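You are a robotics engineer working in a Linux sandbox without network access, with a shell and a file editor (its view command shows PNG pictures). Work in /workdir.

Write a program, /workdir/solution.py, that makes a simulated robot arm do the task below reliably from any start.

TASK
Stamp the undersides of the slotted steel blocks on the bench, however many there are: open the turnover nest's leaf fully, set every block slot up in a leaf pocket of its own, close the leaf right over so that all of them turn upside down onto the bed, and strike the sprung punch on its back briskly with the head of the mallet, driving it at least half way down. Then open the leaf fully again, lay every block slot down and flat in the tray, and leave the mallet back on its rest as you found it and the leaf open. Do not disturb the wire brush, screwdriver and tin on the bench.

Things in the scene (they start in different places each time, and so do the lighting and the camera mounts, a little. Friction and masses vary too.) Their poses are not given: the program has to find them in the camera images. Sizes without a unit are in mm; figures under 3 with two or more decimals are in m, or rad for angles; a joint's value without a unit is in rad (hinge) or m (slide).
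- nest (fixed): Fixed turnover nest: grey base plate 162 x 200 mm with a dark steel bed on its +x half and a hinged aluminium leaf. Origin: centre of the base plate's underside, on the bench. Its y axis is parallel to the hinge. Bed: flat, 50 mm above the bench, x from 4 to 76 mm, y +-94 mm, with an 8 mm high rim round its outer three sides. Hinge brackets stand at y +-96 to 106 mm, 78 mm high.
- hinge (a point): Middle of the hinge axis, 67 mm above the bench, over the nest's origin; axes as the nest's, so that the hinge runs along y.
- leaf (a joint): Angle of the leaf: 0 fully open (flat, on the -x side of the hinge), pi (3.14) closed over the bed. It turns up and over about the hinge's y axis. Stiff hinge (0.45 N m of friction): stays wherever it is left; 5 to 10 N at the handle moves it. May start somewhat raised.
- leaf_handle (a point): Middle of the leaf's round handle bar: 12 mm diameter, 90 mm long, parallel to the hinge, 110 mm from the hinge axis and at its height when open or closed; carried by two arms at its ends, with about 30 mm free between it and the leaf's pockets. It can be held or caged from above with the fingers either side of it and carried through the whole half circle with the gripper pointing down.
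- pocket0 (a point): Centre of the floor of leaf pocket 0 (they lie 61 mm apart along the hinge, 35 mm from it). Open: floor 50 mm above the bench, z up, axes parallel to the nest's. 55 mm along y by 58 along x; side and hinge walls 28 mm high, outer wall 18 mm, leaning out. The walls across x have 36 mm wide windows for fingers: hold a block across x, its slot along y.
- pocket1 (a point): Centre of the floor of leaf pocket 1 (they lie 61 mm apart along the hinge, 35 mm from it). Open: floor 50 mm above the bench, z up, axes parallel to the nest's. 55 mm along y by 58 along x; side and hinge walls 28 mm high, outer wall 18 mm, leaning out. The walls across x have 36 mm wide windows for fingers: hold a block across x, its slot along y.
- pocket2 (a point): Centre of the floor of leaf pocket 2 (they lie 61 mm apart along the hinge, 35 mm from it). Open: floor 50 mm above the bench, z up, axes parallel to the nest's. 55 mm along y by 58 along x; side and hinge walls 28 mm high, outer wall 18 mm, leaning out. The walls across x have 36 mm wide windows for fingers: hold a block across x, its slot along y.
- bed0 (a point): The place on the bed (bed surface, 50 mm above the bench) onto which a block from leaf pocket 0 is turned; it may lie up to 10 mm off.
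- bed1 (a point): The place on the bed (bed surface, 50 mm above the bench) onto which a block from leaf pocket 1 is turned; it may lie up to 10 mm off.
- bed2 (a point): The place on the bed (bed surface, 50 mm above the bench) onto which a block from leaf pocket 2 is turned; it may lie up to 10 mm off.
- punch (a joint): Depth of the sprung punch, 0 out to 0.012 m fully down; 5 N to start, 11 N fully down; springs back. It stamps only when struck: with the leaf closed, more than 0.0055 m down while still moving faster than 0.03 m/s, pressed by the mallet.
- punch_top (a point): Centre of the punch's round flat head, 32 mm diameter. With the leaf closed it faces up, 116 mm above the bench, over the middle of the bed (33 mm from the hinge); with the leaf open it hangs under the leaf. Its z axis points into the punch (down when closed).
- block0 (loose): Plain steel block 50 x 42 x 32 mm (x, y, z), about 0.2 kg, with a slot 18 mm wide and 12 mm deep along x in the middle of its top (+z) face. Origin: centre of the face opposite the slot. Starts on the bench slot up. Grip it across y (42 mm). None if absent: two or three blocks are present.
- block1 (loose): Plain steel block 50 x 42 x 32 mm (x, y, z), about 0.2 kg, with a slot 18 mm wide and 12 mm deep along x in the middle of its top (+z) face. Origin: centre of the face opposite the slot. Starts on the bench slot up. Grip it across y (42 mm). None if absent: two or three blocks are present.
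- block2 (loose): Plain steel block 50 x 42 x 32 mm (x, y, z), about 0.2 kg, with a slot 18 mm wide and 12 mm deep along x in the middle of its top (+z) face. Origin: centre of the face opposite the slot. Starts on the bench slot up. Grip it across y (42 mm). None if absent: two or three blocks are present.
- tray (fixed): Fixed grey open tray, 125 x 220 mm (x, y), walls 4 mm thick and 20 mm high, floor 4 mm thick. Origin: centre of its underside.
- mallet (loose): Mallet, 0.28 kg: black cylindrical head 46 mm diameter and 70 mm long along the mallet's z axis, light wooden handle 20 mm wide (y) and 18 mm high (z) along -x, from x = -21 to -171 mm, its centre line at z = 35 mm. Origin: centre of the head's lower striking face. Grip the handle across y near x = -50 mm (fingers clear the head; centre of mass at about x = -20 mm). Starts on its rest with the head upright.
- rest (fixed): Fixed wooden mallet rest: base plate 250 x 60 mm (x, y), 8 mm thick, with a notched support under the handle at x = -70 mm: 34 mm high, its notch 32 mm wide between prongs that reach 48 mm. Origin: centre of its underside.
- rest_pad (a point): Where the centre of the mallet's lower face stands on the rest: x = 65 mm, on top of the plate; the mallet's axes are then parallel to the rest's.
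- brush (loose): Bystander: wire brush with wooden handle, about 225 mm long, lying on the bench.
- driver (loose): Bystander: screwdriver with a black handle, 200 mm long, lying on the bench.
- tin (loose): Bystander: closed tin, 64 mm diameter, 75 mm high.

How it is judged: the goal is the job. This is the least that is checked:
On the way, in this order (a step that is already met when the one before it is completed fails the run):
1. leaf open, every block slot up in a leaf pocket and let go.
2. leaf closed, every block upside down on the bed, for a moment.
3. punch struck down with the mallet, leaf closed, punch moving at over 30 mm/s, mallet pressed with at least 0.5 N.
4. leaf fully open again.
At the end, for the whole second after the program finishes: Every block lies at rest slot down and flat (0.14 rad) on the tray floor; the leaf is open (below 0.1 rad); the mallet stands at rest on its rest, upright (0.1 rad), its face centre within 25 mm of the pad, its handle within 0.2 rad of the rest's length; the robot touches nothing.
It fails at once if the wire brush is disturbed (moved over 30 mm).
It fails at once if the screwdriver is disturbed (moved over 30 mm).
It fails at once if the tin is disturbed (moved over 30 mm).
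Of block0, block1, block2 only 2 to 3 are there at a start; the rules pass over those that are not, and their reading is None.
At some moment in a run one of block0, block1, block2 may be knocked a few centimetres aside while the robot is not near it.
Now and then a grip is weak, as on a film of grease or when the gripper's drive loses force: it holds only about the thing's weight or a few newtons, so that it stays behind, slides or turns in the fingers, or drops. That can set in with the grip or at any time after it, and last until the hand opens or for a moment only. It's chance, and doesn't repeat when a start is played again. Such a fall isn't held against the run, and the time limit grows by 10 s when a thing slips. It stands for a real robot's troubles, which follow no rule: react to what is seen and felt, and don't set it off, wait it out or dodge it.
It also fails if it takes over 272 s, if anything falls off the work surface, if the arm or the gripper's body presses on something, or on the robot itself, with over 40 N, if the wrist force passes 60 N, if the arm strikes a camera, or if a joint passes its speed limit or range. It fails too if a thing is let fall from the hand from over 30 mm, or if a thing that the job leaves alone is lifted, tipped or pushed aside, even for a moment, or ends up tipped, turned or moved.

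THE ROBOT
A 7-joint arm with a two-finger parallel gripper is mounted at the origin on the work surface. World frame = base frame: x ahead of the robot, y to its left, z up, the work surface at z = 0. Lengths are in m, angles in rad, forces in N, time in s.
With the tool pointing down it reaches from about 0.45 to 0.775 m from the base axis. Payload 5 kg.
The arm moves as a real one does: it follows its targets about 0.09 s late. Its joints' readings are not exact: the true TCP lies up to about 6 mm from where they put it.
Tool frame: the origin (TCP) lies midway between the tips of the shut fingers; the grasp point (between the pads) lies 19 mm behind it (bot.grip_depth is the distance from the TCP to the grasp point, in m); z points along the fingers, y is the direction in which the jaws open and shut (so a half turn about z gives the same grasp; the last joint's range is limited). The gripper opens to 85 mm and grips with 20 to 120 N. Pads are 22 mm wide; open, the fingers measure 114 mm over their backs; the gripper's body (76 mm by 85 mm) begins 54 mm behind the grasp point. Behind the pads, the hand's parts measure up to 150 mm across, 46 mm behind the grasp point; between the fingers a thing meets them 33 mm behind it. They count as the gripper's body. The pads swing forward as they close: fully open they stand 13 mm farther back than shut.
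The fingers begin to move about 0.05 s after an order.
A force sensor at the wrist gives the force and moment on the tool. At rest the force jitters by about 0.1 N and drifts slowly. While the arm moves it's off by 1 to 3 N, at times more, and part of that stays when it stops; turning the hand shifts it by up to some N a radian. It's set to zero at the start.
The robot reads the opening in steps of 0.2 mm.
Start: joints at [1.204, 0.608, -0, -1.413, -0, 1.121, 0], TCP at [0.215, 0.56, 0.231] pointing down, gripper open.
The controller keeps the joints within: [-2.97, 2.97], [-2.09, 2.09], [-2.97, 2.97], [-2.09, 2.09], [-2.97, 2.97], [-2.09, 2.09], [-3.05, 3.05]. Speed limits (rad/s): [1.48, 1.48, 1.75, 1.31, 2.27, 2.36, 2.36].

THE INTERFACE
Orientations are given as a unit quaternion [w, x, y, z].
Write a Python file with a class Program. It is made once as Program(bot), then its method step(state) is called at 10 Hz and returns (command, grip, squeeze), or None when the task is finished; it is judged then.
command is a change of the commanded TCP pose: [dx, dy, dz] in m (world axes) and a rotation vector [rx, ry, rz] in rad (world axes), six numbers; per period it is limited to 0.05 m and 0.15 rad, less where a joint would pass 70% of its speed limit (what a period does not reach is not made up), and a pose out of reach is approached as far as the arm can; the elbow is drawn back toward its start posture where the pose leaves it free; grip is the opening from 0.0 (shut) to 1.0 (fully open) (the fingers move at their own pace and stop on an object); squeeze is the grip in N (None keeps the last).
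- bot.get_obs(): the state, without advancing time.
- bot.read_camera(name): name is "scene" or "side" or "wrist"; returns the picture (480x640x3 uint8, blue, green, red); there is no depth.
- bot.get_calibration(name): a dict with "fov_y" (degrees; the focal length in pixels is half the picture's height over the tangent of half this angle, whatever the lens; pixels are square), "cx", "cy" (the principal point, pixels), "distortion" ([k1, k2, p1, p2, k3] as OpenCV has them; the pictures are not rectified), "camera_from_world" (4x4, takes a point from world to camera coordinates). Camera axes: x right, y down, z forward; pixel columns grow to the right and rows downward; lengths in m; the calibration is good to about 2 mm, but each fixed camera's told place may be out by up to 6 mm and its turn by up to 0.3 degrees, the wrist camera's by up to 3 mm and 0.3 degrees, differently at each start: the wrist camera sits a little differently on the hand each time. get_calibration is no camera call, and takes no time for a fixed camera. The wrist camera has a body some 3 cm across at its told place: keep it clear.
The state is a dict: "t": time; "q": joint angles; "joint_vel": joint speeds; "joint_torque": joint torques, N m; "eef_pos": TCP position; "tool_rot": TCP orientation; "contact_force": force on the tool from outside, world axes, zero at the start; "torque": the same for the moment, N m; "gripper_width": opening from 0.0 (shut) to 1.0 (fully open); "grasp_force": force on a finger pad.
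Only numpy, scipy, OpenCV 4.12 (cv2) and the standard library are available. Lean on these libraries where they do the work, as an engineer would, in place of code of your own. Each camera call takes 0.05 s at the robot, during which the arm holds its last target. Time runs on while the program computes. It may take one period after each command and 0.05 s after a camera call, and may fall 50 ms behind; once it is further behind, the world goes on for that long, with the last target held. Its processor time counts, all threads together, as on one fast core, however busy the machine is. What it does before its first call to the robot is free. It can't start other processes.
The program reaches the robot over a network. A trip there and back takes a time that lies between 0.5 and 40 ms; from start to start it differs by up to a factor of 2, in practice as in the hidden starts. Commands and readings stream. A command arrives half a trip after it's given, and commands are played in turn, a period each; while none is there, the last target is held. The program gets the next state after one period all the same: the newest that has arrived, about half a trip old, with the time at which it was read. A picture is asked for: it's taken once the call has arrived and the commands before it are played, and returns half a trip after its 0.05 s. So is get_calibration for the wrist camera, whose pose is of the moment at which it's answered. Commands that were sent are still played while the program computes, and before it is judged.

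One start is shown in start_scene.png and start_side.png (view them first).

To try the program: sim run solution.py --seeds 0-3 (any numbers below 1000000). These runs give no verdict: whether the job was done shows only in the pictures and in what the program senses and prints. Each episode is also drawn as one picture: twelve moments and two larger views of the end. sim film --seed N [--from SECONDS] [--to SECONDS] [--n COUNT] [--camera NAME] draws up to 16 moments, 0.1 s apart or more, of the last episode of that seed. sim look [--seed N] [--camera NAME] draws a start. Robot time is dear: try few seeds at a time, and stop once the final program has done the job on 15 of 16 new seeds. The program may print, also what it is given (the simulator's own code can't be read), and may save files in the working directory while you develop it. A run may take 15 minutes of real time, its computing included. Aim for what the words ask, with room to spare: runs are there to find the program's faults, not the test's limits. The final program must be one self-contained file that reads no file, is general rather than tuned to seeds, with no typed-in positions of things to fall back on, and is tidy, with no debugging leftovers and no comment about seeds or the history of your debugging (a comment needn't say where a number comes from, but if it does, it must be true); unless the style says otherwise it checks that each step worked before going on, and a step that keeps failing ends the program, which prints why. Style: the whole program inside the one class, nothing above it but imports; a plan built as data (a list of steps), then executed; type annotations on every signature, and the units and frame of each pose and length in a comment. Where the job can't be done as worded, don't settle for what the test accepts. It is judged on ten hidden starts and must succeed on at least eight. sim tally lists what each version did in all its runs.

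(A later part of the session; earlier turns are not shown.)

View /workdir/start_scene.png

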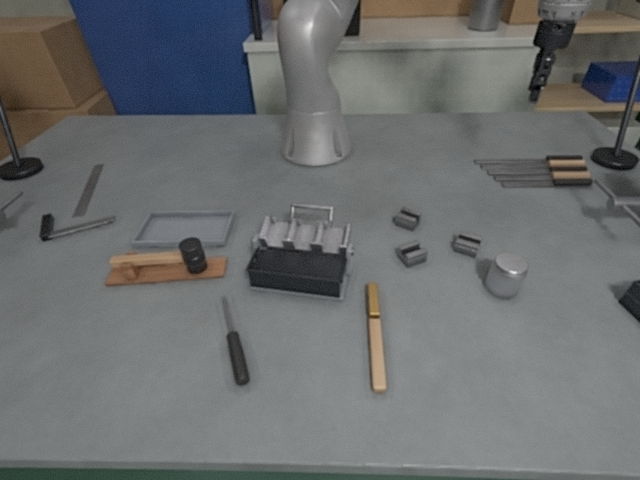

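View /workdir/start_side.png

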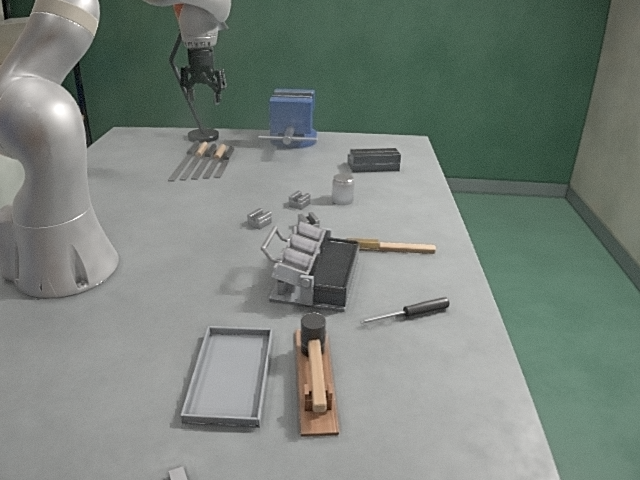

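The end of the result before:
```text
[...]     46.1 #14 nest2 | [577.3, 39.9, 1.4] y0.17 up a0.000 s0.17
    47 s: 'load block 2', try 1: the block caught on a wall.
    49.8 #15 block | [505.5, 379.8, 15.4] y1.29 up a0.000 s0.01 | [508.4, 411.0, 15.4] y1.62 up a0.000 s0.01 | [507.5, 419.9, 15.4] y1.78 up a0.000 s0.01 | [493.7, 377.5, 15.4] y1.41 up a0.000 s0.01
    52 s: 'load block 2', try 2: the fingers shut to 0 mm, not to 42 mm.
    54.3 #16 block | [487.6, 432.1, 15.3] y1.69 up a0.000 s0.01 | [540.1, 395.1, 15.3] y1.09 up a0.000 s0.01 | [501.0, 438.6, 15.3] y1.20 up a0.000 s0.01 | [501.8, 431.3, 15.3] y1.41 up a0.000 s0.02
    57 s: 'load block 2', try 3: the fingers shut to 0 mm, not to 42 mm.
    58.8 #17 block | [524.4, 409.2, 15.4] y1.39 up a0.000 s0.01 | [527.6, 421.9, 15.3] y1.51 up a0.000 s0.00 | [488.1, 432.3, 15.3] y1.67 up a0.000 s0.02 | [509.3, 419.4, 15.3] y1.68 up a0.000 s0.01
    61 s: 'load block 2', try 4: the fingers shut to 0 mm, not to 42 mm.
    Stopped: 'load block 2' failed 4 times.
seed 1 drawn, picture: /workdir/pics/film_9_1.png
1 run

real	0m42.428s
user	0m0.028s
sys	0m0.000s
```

```bash
cd /workdir; cat > ov.py <<'E'
from off import *
key=sys.argv[1]; idx=[int(i) for i in sys.argv[2].split(',')]; sc=float(sys.argv[3]) if len(sys.argv)>3 else 1.5
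shots,log,notes=pickle.load(open(f'data/r_{key}.pkl','rb')); P=mk(); ims=[]
for i in idx:
    P.mount_error=shots[i][4]; v=view(P,shots[i])
    th=[P.Thing(P.models[t[0][3][0]],t[0][0],t[0][1]) for k,n,t in notes if k==i and t and t[0][3]]
    im=draw(P,v,th,sc); cv2.putText(im,f'{i} t={shots[i][3]["t"]:.1f}',(10,30),0,1,(0,255,255),2); ims.append(im)
n=2 if sc>1 else 3
while len(ims)%n: ims.append(0*ims[0])
cv2.imwrite('pics/t.png',np.vstack([np.hstack(ims[i:i+n]) for i in range(0,len(ims),n)]))
E
cat > lg.py <<'E'
import pickle,sys,numpy as np
np.set_printoptions(precision=1,suppress=True,linewidth=200)
shots,log,notes=pickle.load(open(f'data/r_{sys.argv[1]}.pkl','rb'))
for st,T,o,sq,h in log:
    if float(sys.argv[2])<=st['t']<=float(sys.argv[3]): print(f"{st['t']:.2f}",st['eef_pos']*1e3,T[:3,3]*1e3,'F',st['contact_force'],'M',st['torque']*100,f"w{st['gripper_width']*85:.1f} g{st['grasp_force']:.1f}")
E
python3 ov.py 7561 6,7,8,11,12,13; python3 lg.py 7561 11 15.2; python3 lg.py 7561 19.5 26.5
```

View /workdir/pics/t.png

```text
11.06 [496.6  32.  167.9] [474.5  22.7 132. ] F [-0.9  0.5  0.6] M [-1.  -0.3 -1.9] w30.0 g0.0
11.16 [483.4  26.3 149. ] [469.8  20.7 117.7] F [-0.2 -0.  -0.2] M [-1.   2.6  0.1] w30.0 g0.0
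11.26 [474.4  22.6 130.4] [469.8  20.7 109.5] F [ 0.   0.4 -0.4] M [-2.7  5.8 -2. ] w30.0 g0.0
11.36 [470.3  20.9 117.1] [469.8  20.7 109.5] F [-0.   0.4 -1. ] M [-2.3  3.4 -0.5] w30.0 g0.0
11.46 [469.7  20.7 110.5] [469.8  20.7 109.5] F [ 0.2  0.3 -1.2] M [ 0.8  1.8 -2.8] w30.0 g0.0
11.56 [469.8  20.7 109.6] [469.8  20.7 106.9] F [ 0.6  0.3 -0. ] M [ 0.8  1.4 -2.6] w30.0 g0.0
11.66 [469.9  20.7 108.9] [469.8  20.7 101.5] F [ 0.4 -0.   0.6] M [ 0.3 -1.3 -0.8] w30.0 g0.0
11.76 [469.9  20.7 105.8] [469.8  20.7  93.5] F [0.7 0.4 0.5] M [ 0.8 -1.5 -0.5] w30.0 g0.0
11.86 [469.9  20.7 100.1] [469.8  20.7  85.5] F [0.1 0.4 0.9] M [ 0.7 -0.4  0.2] w30.0 g0.0
11.96 [469.9  20.7  92.3] [469.8  20.7  77.5] F [0.8 0.3 0.6] M [ 0.8 -0.5  1.2] w30.0 g0.0
12.06 [469.9  20.7  84.4] [469.8  20.7  72.2] F [0.5 0.6 0.4] M [ 0.2 -0.6  2.3] w30.0 g0.0
12.16 [469.8  20.7  77.1] [469.8  20.7  69.5] F [ 0.6  0.6 -0.7] M [ 0.8 -0.2 -1.3] w30.0 g0.0
12.26 [469.8  20.7  72.1] [469.8  20.7  69.5] F [ 0.2  0.9 -0.1] M [ 1.2 -0.1 -0.7] w30.0 g0.0
12.36 [469.8  20.7  69.8] [469.8  20.7  69.5] F [ 0.4  0.5 -0.3] M [-0.7  1.2  1. ] w30.0 g0.0
12.46 [469.8  20.7  69.6] [469.8  20.7  69.5] F [0.  0.2 0.4] M [ 0.5 -1.7 -0.2] w30.0 g0.0
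12.56 [469.8  20.7  69.5] [469.8  20.7  69.5] F [0.4 0.3 0.1] M [-0.5  0.6 -1.4] w25.3 g0.0
12.66 [470.5  20.8  69.6] [469.8  20.7  69.5] F [27.3  6.2 -7.8] M [  88.4 -384.    -3.3] w11.0 g27.0
12.76 [470.7  20.8  69.7] [469.8  20.7  67.1] F [10.3  3.  -5.5] M [  44.3 -195.6   -1.4] w11.0 g25.3
12.86 [470.7  20.8  69.1] [469.6  20.6  64.7] F [7.2 2.4 0.8] M [  35.9 -139.6   -1. ] w11.0 g25.7
12.96 [470.4  20.8  66.9] [469.3  20.6  61.5] F [5.5 1.9 1.9] M [  27.9 -104.5   -2.1] w11.0 g25.8
13.06 [470.1  20.7  64.3] [469.1  20.5  58.3] F [3.2 1.2 3.1] M [ 19.2 -80.3  -3.9] w11.0 g26.0
13.16 [469.7  20.6  61.2] [468.9  20.5  55.9] F [2.6 0.7 3.3] M [ 11.1 -76.   -2.7] w11.0 g26.1
13.26 [469.5  20.6  58.2] [468.9  20.5  54.3] F [3.5 1.4 2.9] M [ 14.  -77.7  -2.8] w11.0 g26.2
13.36 [469.3  20.6  55.9] [468.8  20.5  53.5] F [3.1 1.  4.1] M [ 19.1 -76.   -2.3] w11.0 g26.2
13.46 [469.3  20.5  54.4] [468.8  20.5  53.1] F [3.2 1.1 3.5] M [ 18.3 -72.9  -0.5] w11.0 g26.3
13.56 [469.2  20.5  53.6] [468.8  20.5  52.3] F [2.8 1.1 4. ] M [ 15.5 -70.4  -3. ] w11.0 g26.3
13.66 [469.2  20.5  53.1] [468.8  20.5  51.1] F [2.5 0.9 4.1] M [ 13.2 -64.8  -3.3] w11.0 g26.3
13.76 [469.2  20.5  52.2] [468.8  20.5  50. ] F [2.4 0.9 3.2] M [  8.1 -56.6  -2.7] w11.0 g26.4
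13.86 [469.2  20.5  51.1] [468.8  20.5  48.8] F [2.2 1.2 3.1] M [  9.4 -56.6  -1.2] w11.0 g26.4
13.96 [469.2  20.5  49.9] [468.8  20.5  47.6] F [1.6 1.2 3.9] M [ 13.4 -57.2  -2.9] w11.0 g26.4
14.06 [469.2  20.5  48.8] [468.8  20.5  46.5] F [2.3 1.  3.2] M [ 13.  -53.4  -3.9] w11.0 g26.5
14.16 [469.2  20.5  47.9] [469.2  20.5  47.9] F [-5.   0.7 36.2] M [ -4.9 131.   -4.9] w11.0 g28.9
14.26 [469.2  20.5  47.5] [469.2  20.5  47.9] F [-4.6 -0.1 25.6] M [ -6.3 100.5  -3.2] w11.0 g28.7
14.36 [469.2  20.5  47.8] [469.2  20.5  47.9] F [0.1 0.5 0.2] M [-0.6 -1.1 -0.9] w15.7 g0.0
14.46 [469.2  20.5  47.9] [469.2  20.5  47.9] F [ 0.1  0.6 -0.2] M [-2.2 -0.3  0.9] w27.7 g0.0
14.56 [469.2  20.5  47.9] [469.2  20.5  52. ] F [0.2 0.7 0.1] M [-0.9  0.9  1.2] w28.0 g0.0
14.66 [469.1  20.5  48.9] [469.2  20.5  60.4] F [ 0.2  0.5 -0.8] M [-0.4  0.8 -0.9] w28.0 g0.0
14.76 [469.1  20.5  53.7] [469.2  20.5  72.9] F [ 0.5  0.8 -1. ] M [-1.3 -0.2 -0.1] w28.0 g0.0
14.86 [469.1  20.5  62.7] [469.2  20.5  85.4] F [ 0.3  0.3 -0.2] M [-1.  -0.   0.5] w28.0 g0.0
14.96 [469.2  20.5  74.7] [469.2  20.5  93.7] F [ 0.2 -0.2 -0.6] M [ 0.5 -1.   0.8] w28.0 g0.0
15.06 [469.3  20.5  86.1] [469.2  20.5  97.9] F [0.7 0.8 0.6] M [ 0.3 -1.9 -3.2] w28.0 g0.0
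15.16 [469.3  20.5  93.9] [469.2  20.5  97.9] F [0.2 0.5 0.5] M [ 0.1  0.1 -1.8] w28.0 g0.0
19.51 [550.2 264.9  42.8] [550.2 264.9  30.7] F [0.3 0.3 0.5] M [ 1.5 -0.2 -0.5] w60.0 g0.0
19.61 [550.2 264.9  36.3] [550.2 264.9  24. ] F [-0.2  0.1  0.2] M [0.6 1.5 0.9] w60.0 g0.0
19.71 [550.2 264.9  29.7] [550.2 264.9  17.3] F [-0.2 -0.4  0.1] M [-0.6  0.5  0.4] w60.0 g0.0
19.81 [550.2 264.9  23. ] [550.2 264.9  12.9] F [ 0.6 -0.6  0.1] M [-2.1 -0.8  0.4] w60.0 g0.0
19.91 [550.1 264.9  16.9] [550.2 264.9  10.7] F [ 0.3  0.3 -0.2] M [0.8 1.3 1. ] w60.0 g0.0
20.01 [550.1 264.8  12.8] [550.2 264.9  10.7] F [ 0.   0.2 -0.5] M [-0.6  2.2 -0.9] w60.0 g0.0
20.11 [550.1 264.8  10.9] [550.2 264.9  10.7] F [-0.   0.2 -0.5] M [-1.3  0.8 -0.1] w60.0 g0.0
20.21 [550.1 264.9  10.7] [550.2 264.9  10.7] F [ 0.   0.2 -0.1] M [ 0.9 -0.8  0.9] w60.0 g0.0
20.31 [550.2 264.9  10.7] [550.2 264.9  10.7] F [-0.   0.2 -0.3] M [-0.1  1.9 -1.2] w55.3 g0.0
20.41 [550.3 264.9  10.7] [550.2 264.9  10.7] F [-4.9 -1.5 25.1] M [-18.6  83.1  -2.5] w41.2 g34.0
20.51 [550.3 264.9  10.8] [550.2 264.9  13.6] F [ 0.3 -0.2  4.2] M [-9.2 -4.4 -1.2] w41.2 g36.2
20.61 [550.1 264.8  11.4] [550.2 264.9  19.4] F [-0.4 -0.4 -3. ] M [-0.1  2.2 -1.2] w41.2 g35.6
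20.71 [550.  264.8  14.6] [550.2 264.9  28.2] F [ 0.1  0.1 -2.5] M [0.9 0.8 0.1] w41.2 g35.6
20.81 [550.  264.8  20.9] [550.2 264.9  36.9] F [-0.2 -0.3 -2.8] M [-1.1  0.3 -0.4] w41.2 g35.6
20.91 [550.1 264.8  29.4] [550.2 264.9  42.7] F [-0.6 -0.3 -2.5] M [-0.4 -0.  -1.3] w41.2 g35.6
21.01 [550.2 264.9  37.4] [550.2 264.9  45.7] F [ 0.3  0.7 -1.6] M [ 0.4 -0.8 -0.6] w41.2 g35.6
21.11 [550.2 264.9  42.8] [550.2 264.9  45.7] F [ 0.1  0.1 -1.8] M [-1.  -1.1  0.2] w41.2 g35.6
21.21 [550.2 264.9  45.3] [550.2 264.9  45.7] F [ 0.4  0.1 -1.7] M [-0.5 -1.  -1.2] w41.2 g35.6
21.31 [550.1 264.9  45.6] [550.2 264.9  53.5] F [ 0.3  0.  -2.1] M [ 0.  -1.1 -1.7] w41.2 g35.6
21.41 [549.9 264.8  47.5] [550.2 264.9  69.2] F [ 0.2 -0.2 -3.6] M [-1.4  2.3  0.6] w41.2 g35.6
21.51 [549.9 264.8  56.5] [550.2 263.9  91.7] F [-0.3  0.  -4.7] M [-1.1 -0.6  0.7] w41.2 g35.6
21.61 [550.  264.6  73.1] [550.2 255.2 106.5] F [-1.  -0.2 -3.3] M [1.  1.8 1.3] w41.2 g35.6
21.71 [550.2 262.   93.1] [550.4 238.6 113.4] F [-0.1  1.9  0.1] M [11.7 -2.   0.8] w41.2 g35.6
21.81 [550.4 252.1 106.7] [550.6 215.1 113.4] F [0.  1.9 0.4] M [11.6  0.3  0.9] w41.2 g35.6
21.91 [550.7 234.5 112.6] [550.8 191.6 113.4] F [-0.8  1.  -0.8] M [ 8.8 -0.7  0.5] w41.2 g35.7
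22.01 [550.8 211.6 113.3] [550.9 168.1 113.4] F [ 0.3  0.7 -2.7] M [ 1.1  0.5 -0.2] w41.2 g35.7
22.11 [550.9 188.  113.3] [551.1 144.5 113.4] F [ 0.8  1.  -2.4] M [-1.6 -0.5  0.9] w41.2 g35.7
22.21 [551.1 164.5 113.3] [551.3 121.  113.4] F [ 0.9  0.6 -2.1] M [-0.8  0.1 -1. ] w41.2 g35.7
22.31 [551.3 141.  113.3] [551.5  97.5 113.4] F [ 1.1  0.  -2.7] M [-1.3 -0.6 -0.8] w41.2 g35.7
22.41 [551.5 117.5 113.3] [551.7  74.  113.4] F [ 0.2  0.  -2.6] M [1.3 0.2 0.1] w41.2 g35.7
22.51 [551.7  94.  113.3] [551.9  50.5 113.4] F [ 0.1 -0.7 -1.5] M [ 0.3 -1.6 -1.1] w41.2 g35.7
22.61 [551.9  70.5 113.3] [552.1  27.  113.4] F [ 0.9  0.2 -1.6] M [-0.7  0.1  0.5] w41.2 g35.7
22.71 [552.1  47.  113.3] [552.3   3.5 113.4] F [-0.  -0.4 -2. ] M [-2.7 -1.9 -0.1] w41.2 g35.7
22.81 [552.3  23.5 113.3] [552.4 -14.3 107.7] F [ 0.6  0.6 -1.9] M [-0.7  0.8  0. ] w41.2 g35.7
22.91 [552.5   1.4 111.9] [552.5 -24.3 102.1] F [ 1.  -0.4 -1.1] M [-6.1  0.   1.3] w41.2 g35.7
23.01 [552.5 -15.1 106.8] [552.5 -26.5  96.4] F [ 0.9 -0.8 -1.4] M [-12.   -0.1  -0.8] w41.2 g35.7
23.11 [552.5 -24.1 101.1] [552.5 -26.5  96.4] F [ 0.  -1.1 -2.7] M [-11.5  -3.3  -0.5] w41.2 g35.7
23.21 [552.3 -26.3  96.9] [552.5 -26.5  96.4] F [ 0.8  0.2 -3.1] M [-4.5  2.4 -1.9] w41.2 g35.7
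23.31 [552.4 -26.5  96.3] [552.5 -26.5  96.4] F [ 0.6  0.1 -2.1] M [-0.4 -1.1 -1.3] w41.2 g35.7
23.41 [552.5 -26.5  96.3] [552.5 -26.5  96.4] F [ 0.5  0.3 -1.9] M [-0.8 -0.7 -0.5] w41.2 g35.7
23.51 [552.5 -26.5  96.3] [552.5 -26.5  95.8] F [ 0.6  0.5 -1.9] M [-0.8 -0.6 -0.3] w41.2 g35.7
23.68 [552.5 -26.5  96.2] [552.5 -26.5  94.5] F [ 0.5  0.6 -2.1] M [ 0.2 -1.4  0.7] w41.2 g35.7
23.78 [552.5 -26.5  95.5] [552.5 -26.5  92.7] F [ 0.7  0.5 -1.8] M [ 0.9 -0.5 -0. ] w41.2 g35.7
23.88 [552.5 -26.5  94.1] [552.5 -26.5  90.8] F [ 0.5  0.6 -2. ] M [ 0.1 -1.9 -0.6] w41.2 g35.7
23.98 [552.5 -26.5  92.3] [552.5 -26.5  89. ] F [ 0.4  1.1 -1.9] M [ 0.3 -1.3 -0.1] w41.2 g35.7
24.08 [552.5 -26.5  90.5] [552.5 -26.5  87.1] F [ 0.3  0.2 -2.4] M [-0.4  1.   0.7] w41.2 g35.7
24.18 [552.5 -26.5  88.6] [552.5 -26.5  85.2] F [ 0.1  0.5 -1.4] M [-1.1 -1.  -1. ] w41.2 g35.7
24.28 [552.5 -26.5  86.8] [552.5 -26.5  84. ] F [ 0.4  0.4 -1.8] M [-0.8 -0.3  1. ] w41.2 g35.7
24.38 [552.5 -26.5  85.1] [552.5 -26.5  83.4] F [ 0.2  0.7 -2.5] M [-1.  -1.3 -0.3] w41.2 g35.7
24.48 [552.4 -26.5  83.9] [552.5 -26.5  81.8] F [ 0.5  0.6 -2.3] M [ 0.6 -0.   0.2] w41.2 g35.7
24.58 [552.5 -26.5  83. ] [552.5 -26.5  78.6] F [ 0.6  0.6 -2.1] M [-1.1 -1.2  0.4] w41.2 g35.7
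24.68 [552.5 -26.5  81.1] [552.5 -26.5  73.9] F [ 0.5  0.7 -1.5] M [ 1.5 -0.4 -0.3] w41.2 g35.7
24.78 [552.5 -26.5  77.7] [552.5 -26.5  69.1] F [ 0.5  1.  -2.2] M [-1.8  0.5  1.2] w41.2 g35.7
24.88 [552.5 -26.5  73.1] [552.5 -26.5  66. ] F [ 0.6  0.2 -1.9] M [-2.7 -0.1 -1.9] w41.2 g35.7
24.98 [552.4 -26.5  68.8] [552.5 -26.5  64.4] F [ 0.4  0.2 -2.5] M [-0.9 -0.6 -2.2] w41.2 g35.7
25.08 [552.4 -26.5  65.8] [552.5 -26.5  64.1] F [ 0.9  0.8 -2. ] M [-0.2 -0.6  0.2] w41.2 g35.7
25.18 [552.4 -26.5  64.4] [552.5 -26.5  63.6] F [ 0.4  0.6 -2. ] M [ 0.3  0.8 -0. ] w41.2 g35.7
25.28 [552.5 -26.5  64. ] [552.5 -26.5  62.8] F [ 0.8  0.6 -1.7] M [0.8 1.2 1.2] w41.2 g35.7
25.38 [552.5 -26.5  63.4] [552.5 -26.5  62.1] F [ 0.3  0.6 -1.9] M [ 0.9 -0.9 -1.2] w41.2 g35.7
25.48 [552.5 -26.5  62.7] [552.5 -26.5  61.3] F [ 0.3  0.3 -2.1] M [ 0.5 -0.4 -1.7] w41.2 g35.7
25.58 [552.5 -26.5  61.9] [552.5 -26.5  60.5] F [ 0.4  0.7 -2. ] M [ 0.5 -0.9 -0.5] w41.2 g35.7
25.68 [552.5 -26.5  61.1] [552.5 -26.5  59.8] F [ 0.5  0.4 -2. ] M [ 0.6 -1.  -1. ] w41.2 g35.7
25.78 [552.5 -26.5  60.4] [552.5 -26.5  60.4] F [-1.3  1.6  6.1] M [17.  20.8  0.1] w41.2 g36.6
25.88 [552.5 -26.5  60.3] [552.5 -26.5  60.4] F [-4.   1.  12.6] M [ 4.6 79.1 -0.5] w41.2 g37.3
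25.98 [552.5 -26.5  60.4] [552.5 -26.5  60.4] F [0.6 0.6 0.1] M [ 0.  -2.1 -1.3] w45.9 g0.0
26.08 [552.5 -26.5  60.4] [552.5 -26.5  60.4] F [0.6 0.5 0.3] M [-0.  -0.1 -2.4] w55.9 g0.0
26.18 [552.5 -26.5  60.4] [552.5 -26.5  63.7] F [0.7 0.6 0.1] M [-0.2 -0.8 -0.6] w55.9 g0.0
26.28 [552.4 -26.5  61.2] [552.5 -26.5  70.4] F [ 0.5  0.2 -0.6] M [ 2.5  2.2 -0.6] w55.9 g0.0
26.38 [552.4 -26.5  65. ] [552.5 -26.5  80.4] F [-0.   0.4 -0.6] M [ 0.5 -0.9 -2. ] w55.9 g0.0
26.48 [552.4 -26.5  72.2] [552.5 -26.5  90.4] F [ 0.3  0.8 -1.2] M [-1.2 -1.6 -1. ] w55.9 g0.0
```

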